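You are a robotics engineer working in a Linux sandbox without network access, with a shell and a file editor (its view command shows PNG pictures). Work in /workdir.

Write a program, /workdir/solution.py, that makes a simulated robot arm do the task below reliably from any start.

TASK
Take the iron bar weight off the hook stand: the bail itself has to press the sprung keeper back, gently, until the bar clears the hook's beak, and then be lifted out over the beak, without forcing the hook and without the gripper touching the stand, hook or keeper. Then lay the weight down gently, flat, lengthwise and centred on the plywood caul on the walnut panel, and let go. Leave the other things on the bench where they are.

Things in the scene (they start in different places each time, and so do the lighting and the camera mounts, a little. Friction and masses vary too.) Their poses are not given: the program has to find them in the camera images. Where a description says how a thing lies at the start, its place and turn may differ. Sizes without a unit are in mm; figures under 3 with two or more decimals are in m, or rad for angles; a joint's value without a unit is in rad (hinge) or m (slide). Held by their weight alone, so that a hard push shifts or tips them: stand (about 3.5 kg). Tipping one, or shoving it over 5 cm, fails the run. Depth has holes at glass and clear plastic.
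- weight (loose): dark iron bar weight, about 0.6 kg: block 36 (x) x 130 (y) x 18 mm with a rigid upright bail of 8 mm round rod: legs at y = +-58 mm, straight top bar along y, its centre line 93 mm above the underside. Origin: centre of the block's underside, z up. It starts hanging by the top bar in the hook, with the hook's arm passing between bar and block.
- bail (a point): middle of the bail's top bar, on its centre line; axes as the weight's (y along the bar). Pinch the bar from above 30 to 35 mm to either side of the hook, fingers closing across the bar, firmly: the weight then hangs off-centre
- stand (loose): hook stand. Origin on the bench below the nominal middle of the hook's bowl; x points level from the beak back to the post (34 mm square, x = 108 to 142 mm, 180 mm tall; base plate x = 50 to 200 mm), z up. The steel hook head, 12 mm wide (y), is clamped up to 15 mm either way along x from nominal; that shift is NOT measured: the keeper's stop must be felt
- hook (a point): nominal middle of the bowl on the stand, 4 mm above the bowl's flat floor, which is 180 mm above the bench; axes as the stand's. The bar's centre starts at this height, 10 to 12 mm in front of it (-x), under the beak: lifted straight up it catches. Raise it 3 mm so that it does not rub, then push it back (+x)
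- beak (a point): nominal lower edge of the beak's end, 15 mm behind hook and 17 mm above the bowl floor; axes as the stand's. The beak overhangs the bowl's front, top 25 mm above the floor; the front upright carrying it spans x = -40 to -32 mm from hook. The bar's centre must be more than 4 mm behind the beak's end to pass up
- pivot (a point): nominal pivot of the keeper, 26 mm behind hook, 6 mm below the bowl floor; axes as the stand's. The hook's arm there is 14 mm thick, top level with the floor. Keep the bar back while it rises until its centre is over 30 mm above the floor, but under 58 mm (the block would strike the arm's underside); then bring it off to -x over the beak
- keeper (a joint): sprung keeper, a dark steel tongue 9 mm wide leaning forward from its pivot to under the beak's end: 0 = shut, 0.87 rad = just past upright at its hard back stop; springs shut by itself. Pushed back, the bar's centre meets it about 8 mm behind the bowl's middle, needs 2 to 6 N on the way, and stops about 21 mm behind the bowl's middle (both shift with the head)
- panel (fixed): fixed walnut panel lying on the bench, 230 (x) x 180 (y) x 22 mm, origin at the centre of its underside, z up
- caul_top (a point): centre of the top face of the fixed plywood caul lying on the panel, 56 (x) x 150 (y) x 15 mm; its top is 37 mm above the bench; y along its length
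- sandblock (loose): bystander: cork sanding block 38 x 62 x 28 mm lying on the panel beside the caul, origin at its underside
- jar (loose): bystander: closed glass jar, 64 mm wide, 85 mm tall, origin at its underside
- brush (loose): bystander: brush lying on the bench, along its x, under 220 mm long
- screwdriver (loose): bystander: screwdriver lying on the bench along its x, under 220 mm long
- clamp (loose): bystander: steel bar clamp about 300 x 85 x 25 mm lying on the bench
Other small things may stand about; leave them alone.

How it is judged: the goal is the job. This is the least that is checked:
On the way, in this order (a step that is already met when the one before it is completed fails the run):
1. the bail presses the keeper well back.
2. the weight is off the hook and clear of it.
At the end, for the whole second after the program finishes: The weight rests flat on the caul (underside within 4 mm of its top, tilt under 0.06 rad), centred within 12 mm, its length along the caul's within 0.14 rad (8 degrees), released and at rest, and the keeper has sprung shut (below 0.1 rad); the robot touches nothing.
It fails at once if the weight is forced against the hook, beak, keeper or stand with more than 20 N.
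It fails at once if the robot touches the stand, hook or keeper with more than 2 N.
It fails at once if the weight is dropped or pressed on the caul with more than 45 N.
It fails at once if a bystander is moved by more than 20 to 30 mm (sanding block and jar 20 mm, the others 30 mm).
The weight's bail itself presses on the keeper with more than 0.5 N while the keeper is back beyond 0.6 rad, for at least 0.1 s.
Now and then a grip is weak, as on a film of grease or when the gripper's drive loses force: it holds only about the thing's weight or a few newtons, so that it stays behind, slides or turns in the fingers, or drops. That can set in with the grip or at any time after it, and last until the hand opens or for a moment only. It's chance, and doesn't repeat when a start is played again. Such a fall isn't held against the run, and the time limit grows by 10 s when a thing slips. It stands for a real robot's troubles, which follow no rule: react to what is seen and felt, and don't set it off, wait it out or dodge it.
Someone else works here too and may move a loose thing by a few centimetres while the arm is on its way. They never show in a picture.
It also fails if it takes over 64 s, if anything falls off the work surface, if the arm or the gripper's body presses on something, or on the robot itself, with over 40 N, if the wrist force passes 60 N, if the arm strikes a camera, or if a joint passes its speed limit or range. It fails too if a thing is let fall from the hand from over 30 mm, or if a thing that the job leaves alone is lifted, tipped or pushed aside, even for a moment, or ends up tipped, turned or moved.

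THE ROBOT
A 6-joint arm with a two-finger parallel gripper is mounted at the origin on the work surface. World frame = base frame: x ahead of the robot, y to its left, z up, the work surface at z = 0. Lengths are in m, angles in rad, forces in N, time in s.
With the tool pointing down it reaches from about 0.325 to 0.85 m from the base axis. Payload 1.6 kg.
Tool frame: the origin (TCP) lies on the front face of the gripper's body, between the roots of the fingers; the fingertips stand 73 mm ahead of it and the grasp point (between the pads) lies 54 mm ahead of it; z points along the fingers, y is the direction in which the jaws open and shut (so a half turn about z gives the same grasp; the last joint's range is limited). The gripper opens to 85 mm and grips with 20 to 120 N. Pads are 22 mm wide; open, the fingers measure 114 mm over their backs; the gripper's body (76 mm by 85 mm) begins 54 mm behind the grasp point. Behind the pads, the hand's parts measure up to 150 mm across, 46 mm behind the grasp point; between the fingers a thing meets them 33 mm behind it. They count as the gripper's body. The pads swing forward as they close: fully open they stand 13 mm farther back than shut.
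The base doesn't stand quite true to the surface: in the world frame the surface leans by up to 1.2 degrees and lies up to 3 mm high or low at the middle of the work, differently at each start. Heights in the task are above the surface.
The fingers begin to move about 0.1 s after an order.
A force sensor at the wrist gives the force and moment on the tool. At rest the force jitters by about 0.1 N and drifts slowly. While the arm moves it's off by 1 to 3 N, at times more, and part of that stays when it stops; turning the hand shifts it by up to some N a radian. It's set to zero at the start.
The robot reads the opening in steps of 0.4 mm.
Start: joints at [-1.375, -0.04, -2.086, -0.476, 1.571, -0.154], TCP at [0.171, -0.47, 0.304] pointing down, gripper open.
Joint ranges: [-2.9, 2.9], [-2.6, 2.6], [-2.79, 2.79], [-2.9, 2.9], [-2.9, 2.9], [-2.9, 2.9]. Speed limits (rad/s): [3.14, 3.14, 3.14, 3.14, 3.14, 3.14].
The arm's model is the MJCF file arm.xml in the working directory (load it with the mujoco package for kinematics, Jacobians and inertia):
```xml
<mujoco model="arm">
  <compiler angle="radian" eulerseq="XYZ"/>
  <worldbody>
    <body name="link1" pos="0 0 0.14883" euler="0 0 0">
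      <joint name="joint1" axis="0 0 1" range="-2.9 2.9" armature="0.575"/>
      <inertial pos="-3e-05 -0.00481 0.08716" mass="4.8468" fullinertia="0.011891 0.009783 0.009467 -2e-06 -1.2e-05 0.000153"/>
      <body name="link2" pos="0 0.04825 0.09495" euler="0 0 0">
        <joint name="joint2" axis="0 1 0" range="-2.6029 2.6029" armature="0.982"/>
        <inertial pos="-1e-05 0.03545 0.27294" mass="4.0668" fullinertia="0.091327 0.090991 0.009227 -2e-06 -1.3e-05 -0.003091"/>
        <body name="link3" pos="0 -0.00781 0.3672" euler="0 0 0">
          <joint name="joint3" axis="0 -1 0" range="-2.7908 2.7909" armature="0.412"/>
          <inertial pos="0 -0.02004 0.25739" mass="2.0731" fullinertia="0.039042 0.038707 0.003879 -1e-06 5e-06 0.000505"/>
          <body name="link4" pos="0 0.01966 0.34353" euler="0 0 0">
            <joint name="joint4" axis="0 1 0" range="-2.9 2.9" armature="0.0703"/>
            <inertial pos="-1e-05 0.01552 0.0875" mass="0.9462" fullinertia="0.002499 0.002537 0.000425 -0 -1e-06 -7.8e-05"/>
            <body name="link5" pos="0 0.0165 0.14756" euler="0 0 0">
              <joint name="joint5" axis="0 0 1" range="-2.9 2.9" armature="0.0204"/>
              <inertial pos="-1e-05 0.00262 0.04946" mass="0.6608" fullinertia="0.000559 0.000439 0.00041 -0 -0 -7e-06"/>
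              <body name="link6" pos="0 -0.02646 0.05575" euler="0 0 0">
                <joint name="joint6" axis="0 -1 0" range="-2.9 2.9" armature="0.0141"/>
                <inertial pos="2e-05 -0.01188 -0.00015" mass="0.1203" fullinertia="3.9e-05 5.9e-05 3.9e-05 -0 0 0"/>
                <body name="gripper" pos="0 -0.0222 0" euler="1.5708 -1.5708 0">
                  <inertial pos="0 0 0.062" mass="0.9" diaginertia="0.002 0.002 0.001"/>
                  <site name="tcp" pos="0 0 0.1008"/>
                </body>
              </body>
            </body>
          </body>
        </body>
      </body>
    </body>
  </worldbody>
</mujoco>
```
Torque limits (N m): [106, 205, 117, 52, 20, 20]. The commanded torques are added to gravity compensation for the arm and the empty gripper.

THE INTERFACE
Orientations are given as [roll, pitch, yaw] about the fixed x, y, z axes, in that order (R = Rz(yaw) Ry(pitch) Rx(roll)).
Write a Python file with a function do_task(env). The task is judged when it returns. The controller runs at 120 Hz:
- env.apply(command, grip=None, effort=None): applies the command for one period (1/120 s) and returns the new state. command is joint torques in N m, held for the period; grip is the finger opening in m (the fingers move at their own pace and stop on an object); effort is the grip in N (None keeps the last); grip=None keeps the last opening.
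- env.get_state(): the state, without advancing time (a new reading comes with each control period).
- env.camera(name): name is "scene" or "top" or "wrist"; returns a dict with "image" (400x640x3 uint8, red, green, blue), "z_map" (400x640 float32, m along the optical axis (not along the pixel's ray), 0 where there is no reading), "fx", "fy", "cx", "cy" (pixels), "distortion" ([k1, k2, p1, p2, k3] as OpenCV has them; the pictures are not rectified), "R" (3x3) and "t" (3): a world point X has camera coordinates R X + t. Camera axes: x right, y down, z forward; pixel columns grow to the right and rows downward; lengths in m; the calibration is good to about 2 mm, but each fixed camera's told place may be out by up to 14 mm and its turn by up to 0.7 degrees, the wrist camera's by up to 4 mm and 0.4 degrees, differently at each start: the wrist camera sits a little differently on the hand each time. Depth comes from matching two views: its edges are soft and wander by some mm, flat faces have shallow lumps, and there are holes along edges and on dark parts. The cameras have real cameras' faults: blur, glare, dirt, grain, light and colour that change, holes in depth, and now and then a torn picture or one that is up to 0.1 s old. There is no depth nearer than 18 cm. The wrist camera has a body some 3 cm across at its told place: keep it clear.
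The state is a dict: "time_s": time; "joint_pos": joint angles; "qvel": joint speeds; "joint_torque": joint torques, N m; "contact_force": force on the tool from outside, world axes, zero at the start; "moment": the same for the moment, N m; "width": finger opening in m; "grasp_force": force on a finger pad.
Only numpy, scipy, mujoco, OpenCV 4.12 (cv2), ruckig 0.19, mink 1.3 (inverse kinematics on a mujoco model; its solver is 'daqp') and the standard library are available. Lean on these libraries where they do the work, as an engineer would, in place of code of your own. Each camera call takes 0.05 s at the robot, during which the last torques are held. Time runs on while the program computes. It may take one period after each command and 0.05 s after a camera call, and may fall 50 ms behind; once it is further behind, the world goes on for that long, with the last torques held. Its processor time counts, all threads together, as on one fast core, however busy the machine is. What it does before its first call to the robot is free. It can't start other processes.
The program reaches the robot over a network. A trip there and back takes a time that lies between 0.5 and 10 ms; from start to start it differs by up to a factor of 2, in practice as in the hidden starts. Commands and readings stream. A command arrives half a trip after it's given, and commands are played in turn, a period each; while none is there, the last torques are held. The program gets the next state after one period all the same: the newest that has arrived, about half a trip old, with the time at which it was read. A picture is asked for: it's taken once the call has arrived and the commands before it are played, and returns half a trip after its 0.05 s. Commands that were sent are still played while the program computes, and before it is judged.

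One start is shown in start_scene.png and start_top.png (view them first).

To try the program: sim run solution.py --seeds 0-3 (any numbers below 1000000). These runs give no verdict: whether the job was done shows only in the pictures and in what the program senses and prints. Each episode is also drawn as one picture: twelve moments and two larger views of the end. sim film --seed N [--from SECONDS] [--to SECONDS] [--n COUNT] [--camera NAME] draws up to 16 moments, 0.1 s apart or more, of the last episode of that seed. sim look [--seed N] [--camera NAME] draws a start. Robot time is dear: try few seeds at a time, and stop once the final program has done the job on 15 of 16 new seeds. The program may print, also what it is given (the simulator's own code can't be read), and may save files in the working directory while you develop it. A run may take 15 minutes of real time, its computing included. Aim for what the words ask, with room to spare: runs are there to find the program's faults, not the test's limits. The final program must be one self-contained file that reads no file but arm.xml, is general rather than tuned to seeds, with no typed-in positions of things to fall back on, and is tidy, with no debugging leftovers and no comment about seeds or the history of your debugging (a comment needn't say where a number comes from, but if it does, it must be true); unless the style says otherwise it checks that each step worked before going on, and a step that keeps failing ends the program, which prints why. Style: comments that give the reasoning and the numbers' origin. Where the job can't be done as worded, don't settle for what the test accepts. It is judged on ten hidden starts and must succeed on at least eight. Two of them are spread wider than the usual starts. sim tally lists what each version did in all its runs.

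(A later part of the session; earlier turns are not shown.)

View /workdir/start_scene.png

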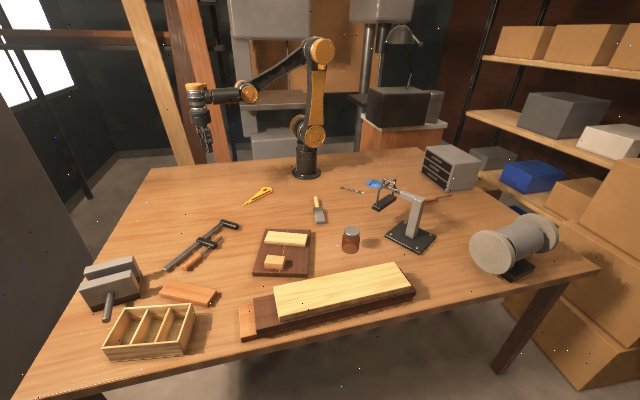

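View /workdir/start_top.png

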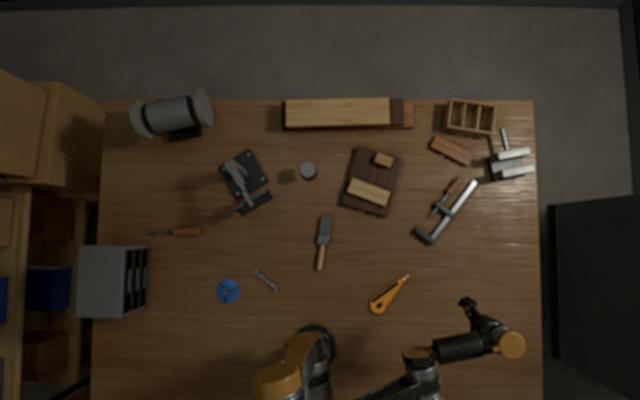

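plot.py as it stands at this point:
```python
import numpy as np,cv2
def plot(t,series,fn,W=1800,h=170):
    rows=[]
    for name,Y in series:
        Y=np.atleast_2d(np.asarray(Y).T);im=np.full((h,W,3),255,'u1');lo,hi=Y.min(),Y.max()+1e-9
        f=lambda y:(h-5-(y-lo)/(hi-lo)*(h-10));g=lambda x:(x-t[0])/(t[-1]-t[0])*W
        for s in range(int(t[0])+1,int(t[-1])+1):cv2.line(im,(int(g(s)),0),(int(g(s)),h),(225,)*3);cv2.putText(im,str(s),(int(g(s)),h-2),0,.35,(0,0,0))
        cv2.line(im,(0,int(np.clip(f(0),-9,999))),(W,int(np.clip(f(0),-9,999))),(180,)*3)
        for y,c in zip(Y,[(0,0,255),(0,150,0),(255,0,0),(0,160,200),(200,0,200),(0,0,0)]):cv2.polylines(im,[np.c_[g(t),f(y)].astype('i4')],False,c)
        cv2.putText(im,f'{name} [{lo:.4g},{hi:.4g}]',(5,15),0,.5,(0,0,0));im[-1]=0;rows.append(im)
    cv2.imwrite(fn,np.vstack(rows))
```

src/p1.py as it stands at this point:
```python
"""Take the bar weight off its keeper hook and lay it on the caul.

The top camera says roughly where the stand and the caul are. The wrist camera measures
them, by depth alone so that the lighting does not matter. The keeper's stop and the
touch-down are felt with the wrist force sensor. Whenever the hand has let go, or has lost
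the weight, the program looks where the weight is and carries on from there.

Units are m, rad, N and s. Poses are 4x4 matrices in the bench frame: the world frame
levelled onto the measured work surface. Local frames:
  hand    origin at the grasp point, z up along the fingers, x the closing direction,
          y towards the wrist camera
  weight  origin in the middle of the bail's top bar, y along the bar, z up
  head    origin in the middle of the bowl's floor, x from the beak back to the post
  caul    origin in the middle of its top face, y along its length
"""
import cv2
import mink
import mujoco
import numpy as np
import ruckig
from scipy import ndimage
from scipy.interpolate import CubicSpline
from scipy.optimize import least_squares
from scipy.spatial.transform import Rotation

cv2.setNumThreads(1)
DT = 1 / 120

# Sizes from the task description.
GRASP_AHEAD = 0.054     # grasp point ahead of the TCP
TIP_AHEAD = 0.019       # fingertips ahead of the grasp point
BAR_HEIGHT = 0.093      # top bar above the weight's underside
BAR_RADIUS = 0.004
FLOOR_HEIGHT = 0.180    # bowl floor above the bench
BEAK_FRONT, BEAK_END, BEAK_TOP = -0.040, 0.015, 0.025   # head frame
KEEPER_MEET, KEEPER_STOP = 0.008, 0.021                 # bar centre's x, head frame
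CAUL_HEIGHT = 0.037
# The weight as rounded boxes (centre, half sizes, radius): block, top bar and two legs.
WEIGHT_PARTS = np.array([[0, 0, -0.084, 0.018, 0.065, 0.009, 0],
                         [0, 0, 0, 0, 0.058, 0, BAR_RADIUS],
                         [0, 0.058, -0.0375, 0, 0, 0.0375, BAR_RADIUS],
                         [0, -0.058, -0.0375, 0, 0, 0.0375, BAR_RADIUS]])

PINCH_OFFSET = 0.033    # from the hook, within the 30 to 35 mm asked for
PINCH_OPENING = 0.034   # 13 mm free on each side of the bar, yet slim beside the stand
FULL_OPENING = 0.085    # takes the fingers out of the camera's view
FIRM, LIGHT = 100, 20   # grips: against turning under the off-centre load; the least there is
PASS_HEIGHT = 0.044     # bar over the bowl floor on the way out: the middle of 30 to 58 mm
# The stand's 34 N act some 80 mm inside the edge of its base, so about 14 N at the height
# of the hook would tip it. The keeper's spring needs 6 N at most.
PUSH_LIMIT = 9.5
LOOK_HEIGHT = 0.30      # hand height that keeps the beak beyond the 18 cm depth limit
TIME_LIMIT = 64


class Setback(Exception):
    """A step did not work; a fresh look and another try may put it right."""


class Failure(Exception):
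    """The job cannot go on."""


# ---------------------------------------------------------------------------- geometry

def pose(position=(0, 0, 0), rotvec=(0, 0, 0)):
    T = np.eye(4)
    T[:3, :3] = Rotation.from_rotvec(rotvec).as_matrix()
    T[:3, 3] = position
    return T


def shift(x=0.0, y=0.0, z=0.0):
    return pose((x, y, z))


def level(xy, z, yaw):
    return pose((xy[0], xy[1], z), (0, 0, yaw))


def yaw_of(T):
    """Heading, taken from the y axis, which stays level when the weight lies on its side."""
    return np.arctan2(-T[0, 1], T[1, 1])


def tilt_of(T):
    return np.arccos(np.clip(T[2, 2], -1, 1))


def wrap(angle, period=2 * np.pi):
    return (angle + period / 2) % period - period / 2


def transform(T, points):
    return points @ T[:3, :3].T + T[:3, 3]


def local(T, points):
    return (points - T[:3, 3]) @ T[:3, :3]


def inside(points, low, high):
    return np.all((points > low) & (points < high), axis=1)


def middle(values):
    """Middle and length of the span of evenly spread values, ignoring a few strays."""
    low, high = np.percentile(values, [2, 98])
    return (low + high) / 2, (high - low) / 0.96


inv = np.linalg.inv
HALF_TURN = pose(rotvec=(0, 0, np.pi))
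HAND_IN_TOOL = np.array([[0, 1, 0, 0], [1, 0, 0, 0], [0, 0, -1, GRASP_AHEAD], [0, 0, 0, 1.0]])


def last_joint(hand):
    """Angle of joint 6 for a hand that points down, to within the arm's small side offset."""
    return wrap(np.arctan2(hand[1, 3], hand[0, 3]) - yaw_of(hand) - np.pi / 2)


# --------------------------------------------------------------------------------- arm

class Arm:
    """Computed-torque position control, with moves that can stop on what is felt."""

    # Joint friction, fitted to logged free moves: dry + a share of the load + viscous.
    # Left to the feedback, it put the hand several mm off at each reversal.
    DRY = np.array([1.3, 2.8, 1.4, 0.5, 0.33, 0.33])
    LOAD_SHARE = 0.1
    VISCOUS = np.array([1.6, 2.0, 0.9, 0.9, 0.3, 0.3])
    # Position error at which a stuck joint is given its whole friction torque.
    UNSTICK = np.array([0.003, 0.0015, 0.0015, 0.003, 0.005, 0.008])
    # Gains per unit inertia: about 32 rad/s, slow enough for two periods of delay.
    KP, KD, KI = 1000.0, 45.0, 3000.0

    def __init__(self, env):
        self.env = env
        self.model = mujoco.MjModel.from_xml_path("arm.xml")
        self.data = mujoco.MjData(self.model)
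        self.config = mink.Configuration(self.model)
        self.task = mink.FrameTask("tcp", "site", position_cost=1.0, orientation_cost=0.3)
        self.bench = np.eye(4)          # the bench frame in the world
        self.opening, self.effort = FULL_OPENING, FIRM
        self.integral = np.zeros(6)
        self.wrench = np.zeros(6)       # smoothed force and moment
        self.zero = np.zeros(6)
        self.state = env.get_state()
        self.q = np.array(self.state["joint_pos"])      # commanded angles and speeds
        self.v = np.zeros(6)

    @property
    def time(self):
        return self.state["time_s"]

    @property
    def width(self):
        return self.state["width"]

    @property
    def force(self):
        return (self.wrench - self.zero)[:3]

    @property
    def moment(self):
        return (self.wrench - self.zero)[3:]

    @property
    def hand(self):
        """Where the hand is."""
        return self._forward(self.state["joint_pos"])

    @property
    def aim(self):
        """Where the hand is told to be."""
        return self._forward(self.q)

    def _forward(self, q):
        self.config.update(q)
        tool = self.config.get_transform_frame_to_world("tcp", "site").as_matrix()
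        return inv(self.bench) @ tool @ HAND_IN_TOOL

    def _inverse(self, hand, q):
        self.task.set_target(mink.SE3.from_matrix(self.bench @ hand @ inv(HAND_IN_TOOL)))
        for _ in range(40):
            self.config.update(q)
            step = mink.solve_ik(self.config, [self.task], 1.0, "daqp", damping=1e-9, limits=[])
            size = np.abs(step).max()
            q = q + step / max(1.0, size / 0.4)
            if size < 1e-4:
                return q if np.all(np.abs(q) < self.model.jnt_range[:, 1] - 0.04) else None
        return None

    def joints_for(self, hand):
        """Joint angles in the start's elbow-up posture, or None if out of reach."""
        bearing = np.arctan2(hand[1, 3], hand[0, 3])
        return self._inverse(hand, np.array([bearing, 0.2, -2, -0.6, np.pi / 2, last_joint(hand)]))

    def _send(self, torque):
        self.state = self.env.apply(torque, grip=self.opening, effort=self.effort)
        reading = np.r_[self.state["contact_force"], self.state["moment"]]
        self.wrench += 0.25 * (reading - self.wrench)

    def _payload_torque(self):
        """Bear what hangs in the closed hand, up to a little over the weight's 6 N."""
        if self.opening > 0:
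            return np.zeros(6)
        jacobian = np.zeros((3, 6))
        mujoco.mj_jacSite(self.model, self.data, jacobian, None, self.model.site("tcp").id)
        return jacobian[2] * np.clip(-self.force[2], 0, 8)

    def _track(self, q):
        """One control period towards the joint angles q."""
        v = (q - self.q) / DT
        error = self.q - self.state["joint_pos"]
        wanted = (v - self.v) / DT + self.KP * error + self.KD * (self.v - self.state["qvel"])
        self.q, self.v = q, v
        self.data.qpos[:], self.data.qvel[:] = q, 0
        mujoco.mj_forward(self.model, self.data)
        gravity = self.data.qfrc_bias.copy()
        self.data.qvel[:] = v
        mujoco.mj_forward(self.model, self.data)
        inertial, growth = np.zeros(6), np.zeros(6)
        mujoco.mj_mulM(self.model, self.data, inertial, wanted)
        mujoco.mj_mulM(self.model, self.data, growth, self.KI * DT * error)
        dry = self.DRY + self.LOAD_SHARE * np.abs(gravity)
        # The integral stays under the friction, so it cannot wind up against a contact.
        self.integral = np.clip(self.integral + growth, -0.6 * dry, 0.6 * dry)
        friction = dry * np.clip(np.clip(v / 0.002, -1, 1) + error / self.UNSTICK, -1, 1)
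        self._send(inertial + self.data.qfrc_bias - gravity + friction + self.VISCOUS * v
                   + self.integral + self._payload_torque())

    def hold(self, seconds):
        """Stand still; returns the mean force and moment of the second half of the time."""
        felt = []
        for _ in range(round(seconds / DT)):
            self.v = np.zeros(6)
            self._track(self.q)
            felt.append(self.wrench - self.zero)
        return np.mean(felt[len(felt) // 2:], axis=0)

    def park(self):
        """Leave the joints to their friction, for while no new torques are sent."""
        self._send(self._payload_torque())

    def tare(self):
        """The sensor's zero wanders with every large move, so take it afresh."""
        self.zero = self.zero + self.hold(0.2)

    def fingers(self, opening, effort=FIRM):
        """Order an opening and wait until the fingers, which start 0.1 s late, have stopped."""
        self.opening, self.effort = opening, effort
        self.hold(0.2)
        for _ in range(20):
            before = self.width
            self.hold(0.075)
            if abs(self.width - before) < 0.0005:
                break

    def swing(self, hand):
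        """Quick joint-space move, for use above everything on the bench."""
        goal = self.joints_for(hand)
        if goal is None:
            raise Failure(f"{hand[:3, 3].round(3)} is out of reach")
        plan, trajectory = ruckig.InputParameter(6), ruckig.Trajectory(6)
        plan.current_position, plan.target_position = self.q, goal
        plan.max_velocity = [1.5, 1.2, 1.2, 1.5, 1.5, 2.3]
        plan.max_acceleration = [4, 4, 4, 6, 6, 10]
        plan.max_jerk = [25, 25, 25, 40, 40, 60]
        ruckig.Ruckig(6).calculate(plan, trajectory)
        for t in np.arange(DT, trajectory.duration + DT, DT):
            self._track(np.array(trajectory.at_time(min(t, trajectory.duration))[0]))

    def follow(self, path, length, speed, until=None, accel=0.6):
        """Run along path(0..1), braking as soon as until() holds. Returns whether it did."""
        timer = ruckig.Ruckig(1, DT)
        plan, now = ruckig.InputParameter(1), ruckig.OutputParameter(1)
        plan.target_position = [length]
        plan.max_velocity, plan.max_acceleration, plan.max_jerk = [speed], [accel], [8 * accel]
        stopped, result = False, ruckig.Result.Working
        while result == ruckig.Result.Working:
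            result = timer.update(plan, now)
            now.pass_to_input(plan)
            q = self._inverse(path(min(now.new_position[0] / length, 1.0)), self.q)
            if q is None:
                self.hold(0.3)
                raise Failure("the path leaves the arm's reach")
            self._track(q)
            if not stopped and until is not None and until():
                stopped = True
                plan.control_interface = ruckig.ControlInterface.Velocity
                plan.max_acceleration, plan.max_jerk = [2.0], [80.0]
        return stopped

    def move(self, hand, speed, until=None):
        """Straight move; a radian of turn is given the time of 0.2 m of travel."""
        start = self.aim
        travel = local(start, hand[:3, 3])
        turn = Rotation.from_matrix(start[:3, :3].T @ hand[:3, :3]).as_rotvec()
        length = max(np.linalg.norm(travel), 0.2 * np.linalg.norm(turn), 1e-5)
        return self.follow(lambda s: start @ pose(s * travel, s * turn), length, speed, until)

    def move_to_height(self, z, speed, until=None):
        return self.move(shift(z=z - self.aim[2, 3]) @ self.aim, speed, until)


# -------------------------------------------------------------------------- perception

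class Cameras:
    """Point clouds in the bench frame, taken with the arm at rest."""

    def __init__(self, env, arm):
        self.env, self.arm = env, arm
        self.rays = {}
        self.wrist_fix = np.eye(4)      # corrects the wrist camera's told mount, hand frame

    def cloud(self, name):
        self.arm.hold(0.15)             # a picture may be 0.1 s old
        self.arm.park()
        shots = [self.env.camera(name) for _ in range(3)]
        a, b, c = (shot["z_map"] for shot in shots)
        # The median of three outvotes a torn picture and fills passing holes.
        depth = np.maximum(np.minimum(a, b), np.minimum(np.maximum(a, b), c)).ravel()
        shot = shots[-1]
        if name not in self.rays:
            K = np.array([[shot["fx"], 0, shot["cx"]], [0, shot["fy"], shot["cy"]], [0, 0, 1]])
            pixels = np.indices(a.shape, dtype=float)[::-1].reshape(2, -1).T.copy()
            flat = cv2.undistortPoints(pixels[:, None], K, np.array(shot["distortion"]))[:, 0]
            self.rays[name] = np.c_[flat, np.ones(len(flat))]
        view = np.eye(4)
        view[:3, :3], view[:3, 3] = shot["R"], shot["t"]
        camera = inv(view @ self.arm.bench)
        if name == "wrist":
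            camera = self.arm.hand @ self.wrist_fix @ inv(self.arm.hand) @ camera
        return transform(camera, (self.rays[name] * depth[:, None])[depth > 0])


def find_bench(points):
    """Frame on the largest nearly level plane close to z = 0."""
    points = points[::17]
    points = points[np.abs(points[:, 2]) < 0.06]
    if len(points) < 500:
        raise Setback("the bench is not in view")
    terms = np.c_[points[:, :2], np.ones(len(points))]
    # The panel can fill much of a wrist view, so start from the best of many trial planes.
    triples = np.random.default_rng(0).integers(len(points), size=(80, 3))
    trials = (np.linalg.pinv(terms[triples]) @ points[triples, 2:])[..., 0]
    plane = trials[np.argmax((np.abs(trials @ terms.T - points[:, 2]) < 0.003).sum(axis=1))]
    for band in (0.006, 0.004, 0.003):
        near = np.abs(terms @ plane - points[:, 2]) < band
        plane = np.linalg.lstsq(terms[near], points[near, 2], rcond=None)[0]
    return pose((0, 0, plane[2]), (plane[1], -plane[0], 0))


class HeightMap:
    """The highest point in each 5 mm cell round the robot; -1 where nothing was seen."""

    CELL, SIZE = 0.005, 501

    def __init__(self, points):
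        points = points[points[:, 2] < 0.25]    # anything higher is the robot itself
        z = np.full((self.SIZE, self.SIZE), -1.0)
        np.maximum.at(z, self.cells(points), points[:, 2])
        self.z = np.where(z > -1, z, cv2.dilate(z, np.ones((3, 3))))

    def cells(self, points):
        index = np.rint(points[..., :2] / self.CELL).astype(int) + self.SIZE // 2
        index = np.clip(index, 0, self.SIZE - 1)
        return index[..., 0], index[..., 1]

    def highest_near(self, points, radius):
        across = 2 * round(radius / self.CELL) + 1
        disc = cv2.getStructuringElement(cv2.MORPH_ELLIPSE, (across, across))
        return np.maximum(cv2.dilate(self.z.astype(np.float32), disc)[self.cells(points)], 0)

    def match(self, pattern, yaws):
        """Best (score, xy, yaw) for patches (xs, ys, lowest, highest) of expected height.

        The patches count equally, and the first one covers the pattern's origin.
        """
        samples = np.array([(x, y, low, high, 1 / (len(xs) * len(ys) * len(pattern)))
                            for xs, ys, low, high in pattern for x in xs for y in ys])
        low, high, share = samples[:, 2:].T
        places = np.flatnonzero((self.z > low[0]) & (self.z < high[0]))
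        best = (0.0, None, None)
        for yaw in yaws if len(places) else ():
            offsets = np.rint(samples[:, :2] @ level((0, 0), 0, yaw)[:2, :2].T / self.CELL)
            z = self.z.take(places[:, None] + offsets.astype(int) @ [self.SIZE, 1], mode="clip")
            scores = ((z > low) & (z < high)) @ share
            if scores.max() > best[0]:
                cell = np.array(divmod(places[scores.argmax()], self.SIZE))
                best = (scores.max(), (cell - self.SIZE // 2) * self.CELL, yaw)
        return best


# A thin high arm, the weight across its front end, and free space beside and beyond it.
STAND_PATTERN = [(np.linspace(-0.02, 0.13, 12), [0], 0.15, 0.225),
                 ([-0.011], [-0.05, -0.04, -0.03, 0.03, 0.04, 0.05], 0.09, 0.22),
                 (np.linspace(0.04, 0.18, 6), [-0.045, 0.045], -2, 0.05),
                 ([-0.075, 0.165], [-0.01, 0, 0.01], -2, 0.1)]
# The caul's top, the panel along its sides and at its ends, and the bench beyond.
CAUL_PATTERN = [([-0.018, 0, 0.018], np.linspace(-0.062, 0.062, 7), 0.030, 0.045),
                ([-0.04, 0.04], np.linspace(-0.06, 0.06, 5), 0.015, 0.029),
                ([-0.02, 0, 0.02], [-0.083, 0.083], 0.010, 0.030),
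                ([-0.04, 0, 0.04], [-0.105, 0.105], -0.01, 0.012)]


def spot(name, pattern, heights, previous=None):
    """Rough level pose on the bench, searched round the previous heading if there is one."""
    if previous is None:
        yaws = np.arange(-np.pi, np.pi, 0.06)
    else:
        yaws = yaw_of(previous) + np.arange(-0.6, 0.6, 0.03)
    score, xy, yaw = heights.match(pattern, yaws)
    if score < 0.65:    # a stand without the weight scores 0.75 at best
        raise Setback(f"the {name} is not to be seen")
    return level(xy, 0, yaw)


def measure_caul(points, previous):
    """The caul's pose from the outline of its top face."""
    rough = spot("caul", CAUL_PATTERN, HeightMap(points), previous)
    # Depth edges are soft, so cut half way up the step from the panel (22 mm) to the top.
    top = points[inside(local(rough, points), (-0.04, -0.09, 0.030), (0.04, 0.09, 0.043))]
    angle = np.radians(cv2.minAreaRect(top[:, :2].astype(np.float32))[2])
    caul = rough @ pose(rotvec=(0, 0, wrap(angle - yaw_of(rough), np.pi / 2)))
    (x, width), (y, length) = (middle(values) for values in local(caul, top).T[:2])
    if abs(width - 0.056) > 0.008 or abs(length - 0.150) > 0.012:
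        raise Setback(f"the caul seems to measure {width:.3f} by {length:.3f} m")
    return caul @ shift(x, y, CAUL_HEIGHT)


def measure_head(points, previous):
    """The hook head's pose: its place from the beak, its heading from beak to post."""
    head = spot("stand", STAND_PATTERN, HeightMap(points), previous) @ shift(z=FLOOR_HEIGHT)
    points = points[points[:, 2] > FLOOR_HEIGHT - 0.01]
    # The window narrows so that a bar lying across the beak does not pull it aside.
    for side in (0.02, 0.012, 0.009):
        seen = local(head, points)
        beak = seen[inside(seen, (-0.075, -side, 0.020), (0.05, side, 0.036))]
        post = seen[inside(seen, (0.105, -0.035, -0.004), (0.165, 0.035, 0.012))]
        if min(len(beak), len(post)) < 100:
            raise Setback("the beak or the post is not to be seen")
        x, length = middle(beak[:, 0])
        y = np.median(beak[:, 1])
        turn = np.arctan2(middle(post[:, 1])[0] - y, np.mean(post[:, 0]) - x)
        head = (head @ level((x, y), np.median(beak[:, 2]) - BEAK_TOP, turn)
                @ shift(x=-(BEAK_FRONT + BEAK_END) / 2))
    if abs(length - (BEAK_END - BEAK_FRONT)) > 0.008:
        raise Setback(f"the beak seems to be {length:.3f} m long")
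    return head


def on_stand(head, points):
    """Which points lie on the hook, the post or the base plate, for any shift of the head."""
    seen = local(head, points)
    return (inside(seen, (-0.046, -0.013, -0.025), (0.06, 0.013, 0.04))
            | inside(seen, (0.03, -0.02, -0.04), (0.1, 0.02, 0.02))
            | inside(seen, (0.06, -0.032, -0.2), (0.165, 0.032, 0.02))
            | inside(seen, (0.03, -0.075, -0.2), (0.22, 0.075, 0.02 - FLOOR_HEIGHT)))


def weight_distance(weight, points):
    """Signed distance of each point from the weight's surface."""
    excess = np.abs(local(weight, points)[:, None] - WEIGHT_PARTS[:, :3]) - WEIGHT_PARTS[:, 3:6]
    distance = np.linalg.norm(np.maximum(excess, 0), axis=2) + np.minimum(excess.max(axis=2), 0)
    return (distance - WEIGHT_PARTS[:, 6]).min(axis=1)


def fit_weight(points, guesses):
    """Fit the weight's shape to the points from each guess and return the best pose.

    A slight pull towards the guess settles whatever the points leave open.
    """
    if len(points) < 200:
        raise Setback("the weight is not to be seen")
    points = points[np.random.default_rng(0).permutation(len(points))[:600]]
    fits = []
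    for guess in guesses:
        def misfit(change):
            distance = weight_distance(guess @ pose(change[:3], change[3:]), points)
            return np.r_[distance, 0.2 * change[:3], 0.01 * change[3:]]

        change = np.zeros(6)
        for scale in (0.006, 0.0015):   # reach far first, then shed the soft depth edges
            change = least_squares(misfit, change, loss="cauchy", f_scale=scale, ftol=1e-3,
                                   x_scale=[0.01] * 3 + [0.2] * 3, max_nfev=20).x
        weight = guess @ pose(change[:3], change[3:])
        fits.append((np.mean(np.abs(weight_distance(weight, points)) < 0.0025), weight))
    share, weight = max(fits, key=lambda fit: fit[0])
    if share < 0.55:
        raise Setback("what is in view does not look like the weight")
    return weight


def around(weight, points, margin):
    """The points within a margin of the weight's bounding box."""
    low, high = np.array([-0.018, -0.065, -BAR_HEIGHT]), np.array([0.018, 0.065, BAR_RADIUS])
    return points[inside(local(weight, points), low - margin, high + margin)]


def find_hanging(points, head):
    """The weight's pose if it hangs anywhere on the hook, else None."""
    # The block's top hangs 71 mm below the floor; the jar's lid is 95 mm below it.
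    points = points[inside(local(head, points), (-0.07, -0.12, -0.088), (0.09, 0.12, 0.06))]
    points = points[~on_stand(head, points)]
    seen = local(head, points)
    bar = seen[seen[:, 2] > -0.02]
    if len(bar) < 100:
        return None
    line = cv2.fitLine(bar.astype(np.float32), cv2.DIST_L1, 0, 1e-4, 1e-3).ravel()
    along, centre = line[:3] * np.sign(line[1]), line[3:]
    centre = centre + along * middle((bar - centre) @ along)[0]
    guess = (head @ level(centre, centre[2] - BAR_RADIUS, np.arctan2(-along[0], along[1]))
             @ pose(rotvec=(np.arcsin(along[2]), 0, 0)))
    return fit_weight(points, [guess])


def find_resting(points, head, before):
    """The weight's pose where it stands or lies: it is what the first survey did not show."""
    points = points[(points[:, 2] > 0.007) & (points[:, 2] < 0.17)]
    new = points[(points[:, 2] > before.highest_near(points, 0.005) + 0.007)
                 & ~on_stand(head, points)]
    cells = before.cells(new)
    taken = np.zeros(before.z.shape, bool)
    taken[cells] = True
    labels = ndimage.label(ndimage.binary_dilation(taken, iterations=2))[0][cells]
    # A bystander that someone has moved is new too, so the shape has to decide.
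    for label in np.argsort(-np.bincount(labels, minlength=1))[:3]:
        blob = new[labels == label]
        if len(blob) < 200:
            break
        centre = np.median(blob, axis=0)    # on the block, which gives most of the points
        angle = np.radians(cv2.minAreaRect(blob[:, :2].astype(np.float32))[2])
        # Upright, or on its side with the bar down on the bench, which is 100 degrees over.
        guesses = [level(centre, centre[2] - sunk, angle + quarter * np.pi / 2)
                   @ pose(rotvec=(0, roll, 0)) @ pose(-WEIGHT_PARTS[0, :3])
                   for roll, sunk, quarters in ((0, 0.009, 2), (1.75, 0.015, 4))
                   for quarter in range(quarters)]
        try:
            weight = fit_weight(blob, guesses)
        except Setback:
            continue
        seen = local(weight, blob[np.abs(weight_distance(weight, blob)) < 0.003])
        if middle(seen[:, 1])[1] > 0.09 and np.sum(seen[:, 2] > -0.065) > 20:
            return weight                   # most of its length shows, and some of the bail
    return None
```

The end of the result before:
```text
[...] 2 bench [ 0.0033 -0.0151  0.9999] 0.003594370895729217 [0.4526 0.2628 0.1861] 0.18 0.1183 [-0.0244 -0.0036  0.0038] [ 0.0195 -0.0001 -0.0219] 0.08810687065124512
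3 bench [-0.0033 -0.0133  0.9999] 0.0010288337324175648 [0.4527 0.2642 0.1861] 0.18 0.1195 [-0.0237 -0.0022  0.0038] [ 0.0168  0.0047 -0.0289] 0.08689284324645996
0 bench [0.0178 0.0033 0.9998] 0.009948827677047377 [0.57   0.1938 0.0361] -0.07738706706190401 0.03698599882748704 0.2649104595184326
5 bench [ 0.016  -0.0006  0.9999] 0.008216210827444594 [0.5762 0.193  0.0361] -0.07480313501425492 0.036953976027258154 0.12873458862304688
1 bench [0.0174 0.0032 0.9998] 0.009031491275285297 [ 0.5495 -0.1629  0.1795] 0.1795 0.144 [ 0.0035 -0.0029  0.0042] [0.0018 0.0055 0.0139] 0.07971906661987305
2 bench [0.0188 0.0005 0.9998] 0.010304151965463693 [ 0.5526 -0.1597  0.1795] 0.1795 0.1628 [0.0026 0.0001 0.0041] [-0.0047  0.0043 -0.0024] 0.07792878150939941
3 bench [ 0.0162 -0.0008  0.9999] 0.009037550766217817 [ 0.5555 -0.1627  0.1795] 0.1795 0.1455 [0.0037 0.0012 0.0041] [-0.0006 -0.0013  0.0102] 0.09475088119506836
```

```bash
cd /workdir; cat > src/p2.py <<'E'
# --------------------------------------------------------------------------------- job

class Job:
    def __init__(self, env):
        self.arm = Arm(env)
        self.cameras = Cameras(env, self.arm)
        self.caul = self.head = None
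        self.weight = None          # where it was last known to be, once off the hook
        self.held = None            # the weight in the hand's frame
        self.full_moment = 0.0      # about the closing direction, while it is held level
        self.clutter = None         # points of everything but the stand and the weight
        self.stand_points = None

    def say(self, text):
        print(f"{self.arm.time:5.1f} s  {text}")

    # ---- looking

    def facing(self, frames, offset):
        """Of some frames, the one that needs the least turn of a hand offset from it."""
        def cost(frame):
            angle = last_joint(frame @ offset)
            return abs(angle - self.arm.q[5]) + 10 * (abs(angle) > 2.55)    # its range is 2.9
        return min(frames, key=cost)

    def look_at(self, thing, height=LOOK_HEIGHT, either_way=True):
        """Wrist view; the offset puts the thing under the camera and clear of the fingers."""
        arm, offset = self.arm, shift(y=-PINCH_OFFSET)
        above = level(thing[:2, 3], height, yaw_of(thing))
        if either_way:
            above = self.facing([above, above @ HALF_TURN], offset)
        if arm.aim[2, 3] < 0.24:    # fingertips over the beak before any sideways move
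            arm.move_to_height(0.26, 0.3)
        arm.opening = FULL_OPENING
        arm.swing(above @ offset)
        return self.cameras.cloud("wrist")

    def survey(self):
        """Find the stand and the caul from above, then measure the caul closely."""
        points = self.cameras.cloud("top")
        reach = np.hypot(points[:, 0], points[:, 1])
        points = points[(reach > 0.2) & (reach < 0.98) & (points[:, 0] > 0)]
        points = local(find_bench(points), points)
        heights = HeightMap(points)
        self.head = spot("stand", STAND_PATTERN, heights) @ shift(z=FLOOR_HEIGHT)
        rough = spot("caul", CAUL_PATTERN, heights)
        views = self.calibrate(rough)
        points = self.bystanders(points)
        # The caul also shows how far the top camera's told pose is out.
        error = shift(*(self.caul - rough)[:2, 3])
        self.head = error @ self.head
        self.clutter = np.vstack([transform(error, points), self.bystanders(views[::3])])

    def bystanders(self, points):
        """Raised points, leaving out the stand and the weight with room for a rough pose."""
        points = points[points[:, 2] > 0.004]
        seen = local(self.head, points)
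        return points[~inside(seen, (-0.09, -0.11, -0.088), (0.19, 0.11, 0.07))
                      & ~inside(seen, (-0.07, -0.085, -0.15), (0.05, 0.085, 0))
                      & ~on_stand(self.head, points)]

    def calibrate(self, rough):
        """Measure the bench, the caul and the wrist camera's mount from two opposite views.

        A mounting error turns with the hand and the scene does not. So the mean of the two
        views is the truth, and half their difference is the error.
        """
        arm = self.arm
        last = min([rough, rough @ HALF_TURN], key=last_joint)
        views = []
        for side in (last @ HALF_TURN, last):
            points = self.look_at(side, 0.27, either_way=False)
            views.append((arm.hand, local(arm.hand, points)))

        def half_difference(first, second):
            turns = (views[0][0] - views[1][0])[:2, :2]
            return np.linalg.solve(turns, (second - first)[:2])

        lean = half_difference(*(find_bench(transform(hand, seen))[:3, 2] for hand, seen in views))
        fix = pose(rotvec=(-lean[1], lean[0], 0))
        # The camera turns about its own place, not about the grasp point.
        shot = self.cameras.env.camera("wrist")
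        lens = local(arm.bench @ arm.hand, -np.transpose(shot["R"]) @ shot["t"])
        fix = pose(lens) @ fix @ pose(-lens)
        cauls = []
        for hand, seen in views:
            points = transform(hand @ fix, seen)
            bench = find_bench(points)
            cauls.append(bench @ measure_caul(local(bench, points), rough))
        slide = half_difference(cauls[0][:3, 3], cauls[1][:3, 3])
        if np.linalg.norm(slide) > 0.01 or np.linalg.norm(lean) > 0.02:
            raise Setback("the two views of the caul disagree")
        fix = shift(*slide) @ fix
        cauls = [hand @ shift(*slide) @ inv(hand) @ caul for (hand, _), caul in zip(views, cauls)]
        caul = pose(np.mean([c[:3, 3] for c in cauls], axis=0),
                    Rotation.from_matrix([c[:3, :3] for c in cauls]).mean().as_rotvec())
        self.caul = level(caul[:2, 3], CAUL_HEIGHT, yaw_of(caul))
        bench = caul @ inv(self.caul)
        arm.bench = arm.bench @ bench
        self.cameras.wrist_fix = fix
        return np.vstack([transform(inv(bench) @ hand @ fix, seen) for hand, seen in views])

    def look_on_hook(self):
        """Measure the head and the weight on it, from straight above wherever it now is."""
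        for _ in range(3):
            expected = self.head
            points = self.look_at(expected)
            self.head = spot("stand", STAND_PATTERN, HeightMap(points), expected)
            self.head = measure_head(points, self.head @ shift(z=FLOOR_HEIGHT))
            if np.linalg.norm((self.head - expected)[:2, 3]) < 0.04:
                break
        weight = find_hanging(points, self.head)
        if self.stand_points is None and weight is not None:
            self.clutter = np.vstack([self.clutter, self.bystanders(points[::3])])
        self.stand_points = points[on_stand(self.head, points)]
        return weight

    def look_on_bench(self):
        """Look where the weight was last, then more widely, and from above once found."""
        before = HeightMap(self.clutter)
        for height in (0.26, 0.42):
            weight = find_resting(self.look_at(self.weight, height), self.head, before)
            if weight is None:
                continue
            if height > LOOK_HEIGHT or np.linalg.norm((weight - self.weight)[:2, 3]) > 0.04:
                self.weight = weight
                weight = find_resting(self.look_at(weight, 0.26), self.head, before)
            return weight
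        return None

    def locate(self):
        """The weight's pose, and whether it hangs on the hook."""
        if self.weight is None:
            weight = self.look_on_hook()
            if weight is not None:
                return weight, True
            self.weight = self.head @ shift(x=BEAK_FRONT)
        weight = self.look_on_bench()
        if weight is None:
            self.weight = None
            raise Setback("the weight is not to be found")
        self.weight = weight
        return weight, False

    # ---- holding

    def lost(self):
        """Without the 8 mm bar between them the fingers close further."""
        return self.arm.width < 0.004

    def turning_moment(self):
        return self.arm.moment @ self.arm.aim[:3, 0]

    def slipped(self):
        """A weight that turns in the fingers or comes to rest no longer pulls off-centre."""
        return self.lost() or self.turning_moment() / self.full_moment < 0.4

    def pinch(self, weight, y):
        """Pinch the top bar y from its middle, making sure on the way that it is still there."""
        arm = self.arm
        along = weight[:3, 1]
        grasp = (level(weight[:2, 3], weight[2, 3], yaw_of(weight))
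                 @ pose(rotvec=(np.arcsin(along[2]), 0, 0)) @ shift(y=y))
        # The block is far enough from the camera to give depth all the way down.
        arm.move(shift(z=0.055) @ grasp, 0.25)
        points = self.cameras.cloud("wrist")
        points = around(weight, points[points[:, 2] > weight[2, 3] - 0.085], 0.04)
        again = fit_weight(points[~on_stand(self.head, points)], [weight])
        if np.linalg.norm(transform(again - weight, WEIGHT_PARTS[0, :3])) > 0.005:
            raise Setback("the weight has moved")
        arm.opening = PINCH_OPENING
        arm.hold(0.25)
        arm.tare()
        if arm.move(grasp, 0.08, until=lambda: arm.force[2] > 4):
            raise Setback("the fingers met something on the way down")
        arm.tare()
        arm.fingers(0, FIRM)
        if not 0.005 < arm.width < 0.011:
            self.let_go()
            raise Setback(f"the fingers missed the bar")
        self.held = inv(arm.hand) @ weight
        self.held[0, 3] = 0     # the fingers have centred the bar

    def take_load(self, hand):
        """Lift to the given pose and feel whether the whole weight hangs level in the hand."""
        arm = self.arm
        arm.move(hand, 0.03, until=lambda: np.linalg.norm(arm.force) > 13)
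        felt = arm.hold(0.25)
        load, self.full_moment = -felt[2], felt[3:] @ arm.aim[:3, 0]
        if self.lost() or not 3.5 < load < 10 or -self.full_moment < 0.6 * load * self.held[1, 3]:
            self.set_down(arm.aim[2, 3] - 0.008, 0.015)
            self.let_go()
            raise Setback(f"the grip does not hold ({load:.1f} N, {self.full_moment:.2f} N m)")

    def set_down(self, lowest, speed):
        """Lower until something else bears the whole weight. Returns whether it does."""
        arm = self.arm
        return arm.move_to_height(lowest, speed, until=lambda: arm.force[2] > 1 or self.lost())

    def let_go(self):
        self.arm.fingers(PINCH_OPENING)

    # ---- the hook

    def unhook(self, weight):
        arm, head = self.arm, self.head

        def pinch_place(frame):
            seen = inv(head) @ frame
            return -seen[1, 3] / seen[1, 1] - PINCH_OFFSET

        # Either side of the hook will do, if it leaves the 22 mm pads clear of the leg.
        sides = [side for side in (weight, weight @ HALF_TURN) if pinch_place(side) > -0.039]
        weight = self.facing(sides, shift(y=-PINCH_OFFSET))
        self.pinch(weight, pinch_place(weight))
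        turn = np.eye(4) if weight[:3, 1] @ head[:3, 1] > 0 else HALF_TURN
        crossing = self.held @ shift(y=pinch_place(weight) + PINCH_OFFSET)
        grip = turn @ pose(-crossing[:3, 3])

        def hand_for(x, z):
            """Hand pose that has the bar level and square in the hook, its centre at x, z."""
            return head @ shift(x, 0, z) @ grip

        def bar():
            return (inv(head) @ arm.hand @ inv(grip))[:3, 3]

        x, _, z = bar()
        z += 0.0035     # the 3 mm asked for, and a little for the give of the pads
        self.take_load(hand_for(x, z))
        # After a slip the bar may lie on top of the beak or behind the keeper, already free.
        if x < KEEPER_STOP + BAR_RADIUS and z < BEAK_TOP:
            try:
                x = self.press_keeper(hand_for, bar, z)
                self.rise(hand_for(x, PASS_HEIGHT))
            except Setback:
                self.set_down(hand_for(0, z)[2, 3], 0.02)
                if not self.lost() and bar()[2] < z + 0.003:    # ease the keeper shut
                    arm.move(hand_for(min(bar()[0], 0), z), 0.03, until=self.blocked)
                    self.set_down(hand_for(0, BAR_RADIUS - 0.001)[2, 3], 0.01)
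                self.let_go()
                raise
        else:
            self.rise(hand_for(x, PASS_HEIGHT))
        # Out until the block is well clear of the front upright.
        if arm.move(hand_for(BEAK_FRONT - 0.058, PASS_HEIGHT), 0.12,
                    until=lambda: self.lost() or self.blocked()):
            raise Setback("the weight slipped or caught on the way out")
        self.weight = arm.hand @ self.held
        self.say("the weight is off the hook")

    def blocked(self):
        return np.linalg.norm(self.arm.force[:2]) > PUSH_LIMIT or self.arm.force[2] < -16

    def press_keeper(self, hand_for, bar, z):
        """Push the keeper back until its stop is felt; returns the x to rise at."""
        arm = self.arm

        def push():
            return -arm.force @ self.head[:3, 0]

        # The beak, as seen, tells where to slow down: 3 mm short of the stop.
        if arm.move(hand_for(KEEPER_STOP - 0.003, z), 0.022,
                    until=lambda: self.slipped() or self.blocked()) and self.slipped():
            raise Setback("the weight slipped on the way to the keeper's stop")
        # The spring's force hardly changes over the last mm; at the stop it climbs steeply.
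        spring = -arm.hold(0.1)[:3] @ self.head[:3, 0]
        at_stop = min(spring + 3, PUSH_LIMIT)
        felt = arm.move(hand_for(KEEPER_STOP + 0.007, z), 0.006,
                        until=lambda: self.slipped() or push() > at_stop)
        if self.slipped():
            raise Setback("the weight slipped at the keeper's stop")
        if not felt or bar()[0] < KEEPER_STOP - 0.004:
            raise Setback("the keeper's stop was not felt where the beak says it is")
        self.say(f"keeper at its stop, {bar()[0] * 1000:.1f} mm behind the bowl's middle"
                 f" (spring {spring:.1f} N)")
        return bar()[0] - 0.0005    # off the stop, still 1.5 mm clear of the beak

    def rise(self, hand):
        if self.arm.move(hand, 0.03, until=lambda: self.slipped() or self.blocked()):
            raise Setback("the weight slipped or caught while rising past the beak")

    # ---- the bench and the caul

    def pick_up(self, weight):
        """Take the weight from where it stands, in the same grip as on the hook."""
        weight = self.facing([weight, weight @ HALF_TURN], shift(y=-PINCH_OFFSET))
        self.pinch(weight, -PINCH_OFFSET)
        self.take_load(shift(z=0.005) @ self.arm.aim)

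    def stand_up(self, weight):
        raise Failure("on its side")

    def carry(self, goal):
        """Carry the weight level to above the goal, round tall things rather than over."""
        arm = self.arm
        start = arm.aim @ self.held
        a, b = start[:2, 3], goal[:2, 3]
        to_hand = inv(self.held)
        # The turn is reckoned through joint 6, so that it never goes the way round its stop.
        bearings = np.arctan2(b[1], b[0]) - np.arctan2(a[1], a[0])
        turn = bearings - (last_joint(goal @ to_hand) - arm.q[5])
        turn += wrap(yaw_of(goal) - yaw_of(start) - turn)
        sideways = np.array([a[1] - b[1], b[0] - a[0]])

        def route(s, bend, z):
            return level(a + s * (b - a) + 4 * s * (1 - s) * bend * sideways, z,
                         yaw_of(start) + s * turn)

        heights = HeightMap(np.vstack([self.clutter, self.stand_points]))
        spine = np.outer(np.linspace(-0.06, 0.06, 5), [0, 1, 0])
        options = []
        for bend in np.linspace(-0.4, 0.4, 9):
            swept = np.vstack([transform(route(s, bend, 0), spine) for s in np.linspace(0, 1, 25)])
            below = heights.highest_near(swept, 0.04)
            # Should the weight turn in the fingers, its far corner dips by up to 42 mm.
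            z = max(below.max() + 0.045 + BAR_HEIGHT, start[2, 3])
            # Low first, then over bare bench in case it drops, then short.
            options.append((z + below.mean() + 0.1 * bend ** 2, bend, z))
        for _, bend, z in sorted(options):
            if all(arm.joints_for(route(s, bend, z) @ to_hand) is not None
                   for s in np.linspace(0, 1, 9)):
                break
        else:
            raise Failure("no route to the caul is within reach")
        if z > start[2, 3] + 0.005 or tilt_of(start) > 0.05:
            arm.move(route(0, bend, z) @ to_hand, 0.2, until=self.lost)
        # Whatever small difference is left from the route's start is carried along.
        to_hand = inv(route(0, bend, z)) @ arm.aim
        length = max(np.linalg.norm(b - a) * (1 + 4 * bend ** 2), 0.25 * abs(turn), 1e-4)
        if self.lost() or arm.follow(lambda s: route(s, bend, z) @ to_hand, length, 0.4,
                                     until=self.track_weight, accel=0.9):
            raise Setback("the weight dropped on the way to the caul")

    def track_weight(self):
        """Note where the weight is for as long as it is held; returns whether it is lost."""
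        if not self.lost():
            self.weight = self.arm.hand @ self.held
        return self.lost()

    def measure_in_hand(self):
        """See how the block really hangs: it may have turned or slid between the pads."""
        points = self.cameras.cloud("wrist")
        hand = self.arm.hand
        points = points[points[:, 2] > CAUL_HEIGHT + 0.018]     # above the sanding block
        points = points[inside(local(hand, points), (-0.045, -0.08, -0.16), (0.045, 0.11, -0.03))]
        guesses = [hand @ pose(rotvec=(-dip, 0, 0)) @ self.held for dip in (0, 0.35)]
        self.held = inv(hand) @ fit_weight(points, guesses)

    def lay(self):
        arm = self.arm
        goal = self.caul @ shift(z=BAR_HEIGHT)
        goal = self.facing([goal, goal @ HALF_TURN], inv(self.held))
        self.carry(goal)
        if arm.move(shift(z=0.045) @ goal @ inv(self.held), 0.2, until=self.track_weight):
            raise Setback("the weight dropped over the caul")
        self.measure_in_hand()
        arm.zero[:3] += arm.hold(0.15)[:3] + [0, 0, self.load]
        down = goal @ inv(self.held)
        arm.move(shift(z=0.005) @ down, 0.06, until=lambda: arm.force[2] > -2 or self.lost())
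        if not self.set_down(down[2, 3] - 0.008, 0.008):
            raise Setback("the caul was not felt under the weight")
        self.let_go()
        self.say("the weight is laid down")

    def well_placed(self, weight):
        """Within two thirds of the tolerances, which leaves room for the camera's error."""
        error = inv(self.caul) @ weight @ shift(z=-BAR_HEIGHT)
        off, turned = np.linalg.norm(error[:2, 3]), abs(wrap(yaw_of(error), np.pi))
        self.say(f"the weight is {off * 1000:.1f} mm off centre, {error[2, 3] * 1000:.1f} mm high,"
                 f" turned {turned:.3f} rad, tilted {tilt_of(error):.3f} rad")
        return off < 0.008 and abs(error[2, 3]) < 0.0027 and turned < 0.09 and tilt_of(error) < 0.04

    def advance(self):
        """Look, and do the next thing. Returns True once the weight is seen to lie right."""
        if self.clutter is None:
            self.survey()
        weight, hanging = self.locate()
        if hanging:
            self.unhook(weight)
        elif self.well_placed(weight):
            return True
        elif tilt_of(weight) > 0.7:
            self.stand_up(weight)
            return False
        else:
            self.pick_up(weight)
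        self.lay()
        return False

    def run(self):
        for _ in range(8):
            try:
                if self.advance():
                    return self.say("done")
            except Setback as setback:
                self.say(f"setback: {setback}")
                if self.arm.opening == 0:   # never open the hand on a weight that would fall
                    if not self.lost():
                        self.set_down(BAR_HEIGHT - 0.005, 0.025)
                    self.let_go()
        raise Failure("too many tries")


def do_task(env):
    job = Job(env)
    try:
        job.run()
    except Failure as failure:
        job.say(f"giving up: {failure}")
    job.arm.park()
E
python - <<'E'
s=open('src/p1.py').read()
s=s.replace('''def measure_head(points, previous):
    """The hook head's pose: its place from the beak, its heading from beak to post."""
    head = spot("stand", STAND_PATTERN, HeightMap(points), previous) @ shift(z=FLOOR_HEIGHT)
''','''def measure_head(points, head):
    """Refine the hook head's pose: its place from the beak, its heading from beak to post."""
''').replace("from scipy.interpolate import CubicSpline\n","")
open('src/p1.py','w').write(s)
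s=open('src/p2.py').read()
s=s.replace("        if self.lost() or not 3.5 < load","        self.load = load\n        if self.lost() or not 3.5 < load")
open('src/p2.py','w').write(s)
E
cat src/p1.py src/p2.py > solution.py
cat > src/dbg.py <<'E'

import pickle
_LOG=[];_CL=[];_EV=[];_K=[]
_send0=Arm._send
def _s(self,t):
    _send0(self,t);s=self.state
    _LOG.append(np.r_[s['time_s'],self.q,s['joint_pos'],s['qvel'],t,self.force,self.moment,s['width'],s['grasp_force']])
Arm._send=_s
_c0=Cameras.cloud
def _c(self,n):
    P=_c0(self,n);_CL.append((self.arm.time,self.arm.hand,P.astype('f4')));return P
Cameras.cloud=_c
_m0=Job.measure_in_hand
def _m(self,*a):
    h=self.held;r=_m0(self,*a);d=inv(h)@self.held;print('  inhand',(d[:3,3]*1e3).round(1),Rotation.from_matrix(d[:3,:3]).as_rotvec().round(3));return r
Job.measure_in_hand=_m
_i0=Job.__init__
def _i(self,env):_i0(self,env);_K.append(self)
Job.__init__=_i
_d0=do_task
def do_task(env):
    import traceback
    try:_d0(env)
    except Exception:traceback.print_exc();print(traceback.format_exc()[-600:])
    finally:
        j=_K[0];k='%d_%d'%(j.caul[0,3]*200,abs(j.caul[1,3])*200) if j.caul is not None else 'x';print('key',k,'fix',(j.cameras.wrist_fix[:3,3]*1e3).round(1),'head',j.head[:3,3].round(3),round(yaw_of(j.head),2))
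        pickle.dump(dict(log=np.array(_LOG),cl=_CL,head=j.head,caul=j.caul,bench=j.arm.bench,clutter=j.clutter),open(f'/workdir/data/r_{k}.pkl','wb'))
E
cat > run.sh <<'E'
cat solution.py src/dbg.py $2 > dev.py; sim run dev.py --seeds $1
E
cat > pl.py <<'E'
import sys,pickle;from plot import *;from solution import *
d=pickle.load(open(f'data/r_{sys.argv[1]}.pkl','rb'));L=d['log']
if len(sys.argv)>2:L=L[(L[:,0]>float(sys.argv[2]))&(L[:,0]<float(sys.argv[3]))]
class E:
    def get_state(s):return dict(joint_pos=np.zeros(6))
A=Arm(E());A.bench=d['bench'];H=inv(d['head'])
a=np.array([H@A._forward(q) for q in L[:,1:7]]);b=np.array([H@A._forward(q) for q in L[:,7:13]])
r=Rotation.from_matrix(b[:,:3,:3]@a[:,:3,:3].transpose(0,2,1)).as_rotvec()
plot(L[:,0],[('x',b[:,0,3]*1e3),('z',b[:,2,3]*1e3),('err mm',(b-a)[:,:3,3]*1e3),('rot err',r),('F',L[:,25:28]@H[:3,:3].T),('M',L[:,28:31]@H[:3,:3].T),('tau',L[:,19:25]),('w,gf',L[:,31:33]*[1e3,1])],'p.png')
E
sh run.sh 0-1
```

```text
seed 0: ran (47.93 s, 0.42 s of it while the program computed)
  peaks (forces smoothed over 0.04 s; joint_speed as a share of its limit): {'wrist_N': 2.57, 'joint_speed': 0.74}
  printed:
      9.3 s  setback: the fingers missed the bar
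     14.6 s  setback: the fingers missed the bar
     19.9 s  setback: the fingers missed the bar
     25.2 s  setback: the fingers missed the bar
     30.7 s  setback: the fingers missed the bar
     36.0 s  setback: the fingers missed the bar
     41.3 s  setback: the fingers missed the bar
     46.6 s  setback: the fingers missed the bar
     46.6 s  giving up: too many tries
    key 94_25 fix [-1.1  0.8 -0.2] head [0.453 0.265 0.18 ] 0.12
seed 1: ran (47.13 s, 0.4 s of it while the program computed)
  peaks (forces smoothed over 0.04 s; joint_speed as a share of its limit): {'wrist_N': 2.5, 'joint_speed': 0.74}
  printed:
      9.5 s  setback: the fingers missed the bar
     14.6 s  setback: the fingers missed the bar
     19.8 s  setback: the fingers missed the bar
     25.0 s  setback: the fingers missed the bar
     30.1 s  setback: the fingers missed the bar
     35.3 s  setback: the fingers missed the bar
     40.5 s  setback: the fingers missed the bar
     45.6 s  setback: the fingers missed the bar
     45.6 s  giving up: too many tries
    key 114_38 fix [ 2.8  0.1 -0.2] head [ 0.55  -0.163  0.18 ] 0.15
seed 0 drawn, picture: /workdir/pics/film_12_0.png
seed 1 drawn, picture: /workdir/pics/film_12_1.png
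2 run
```

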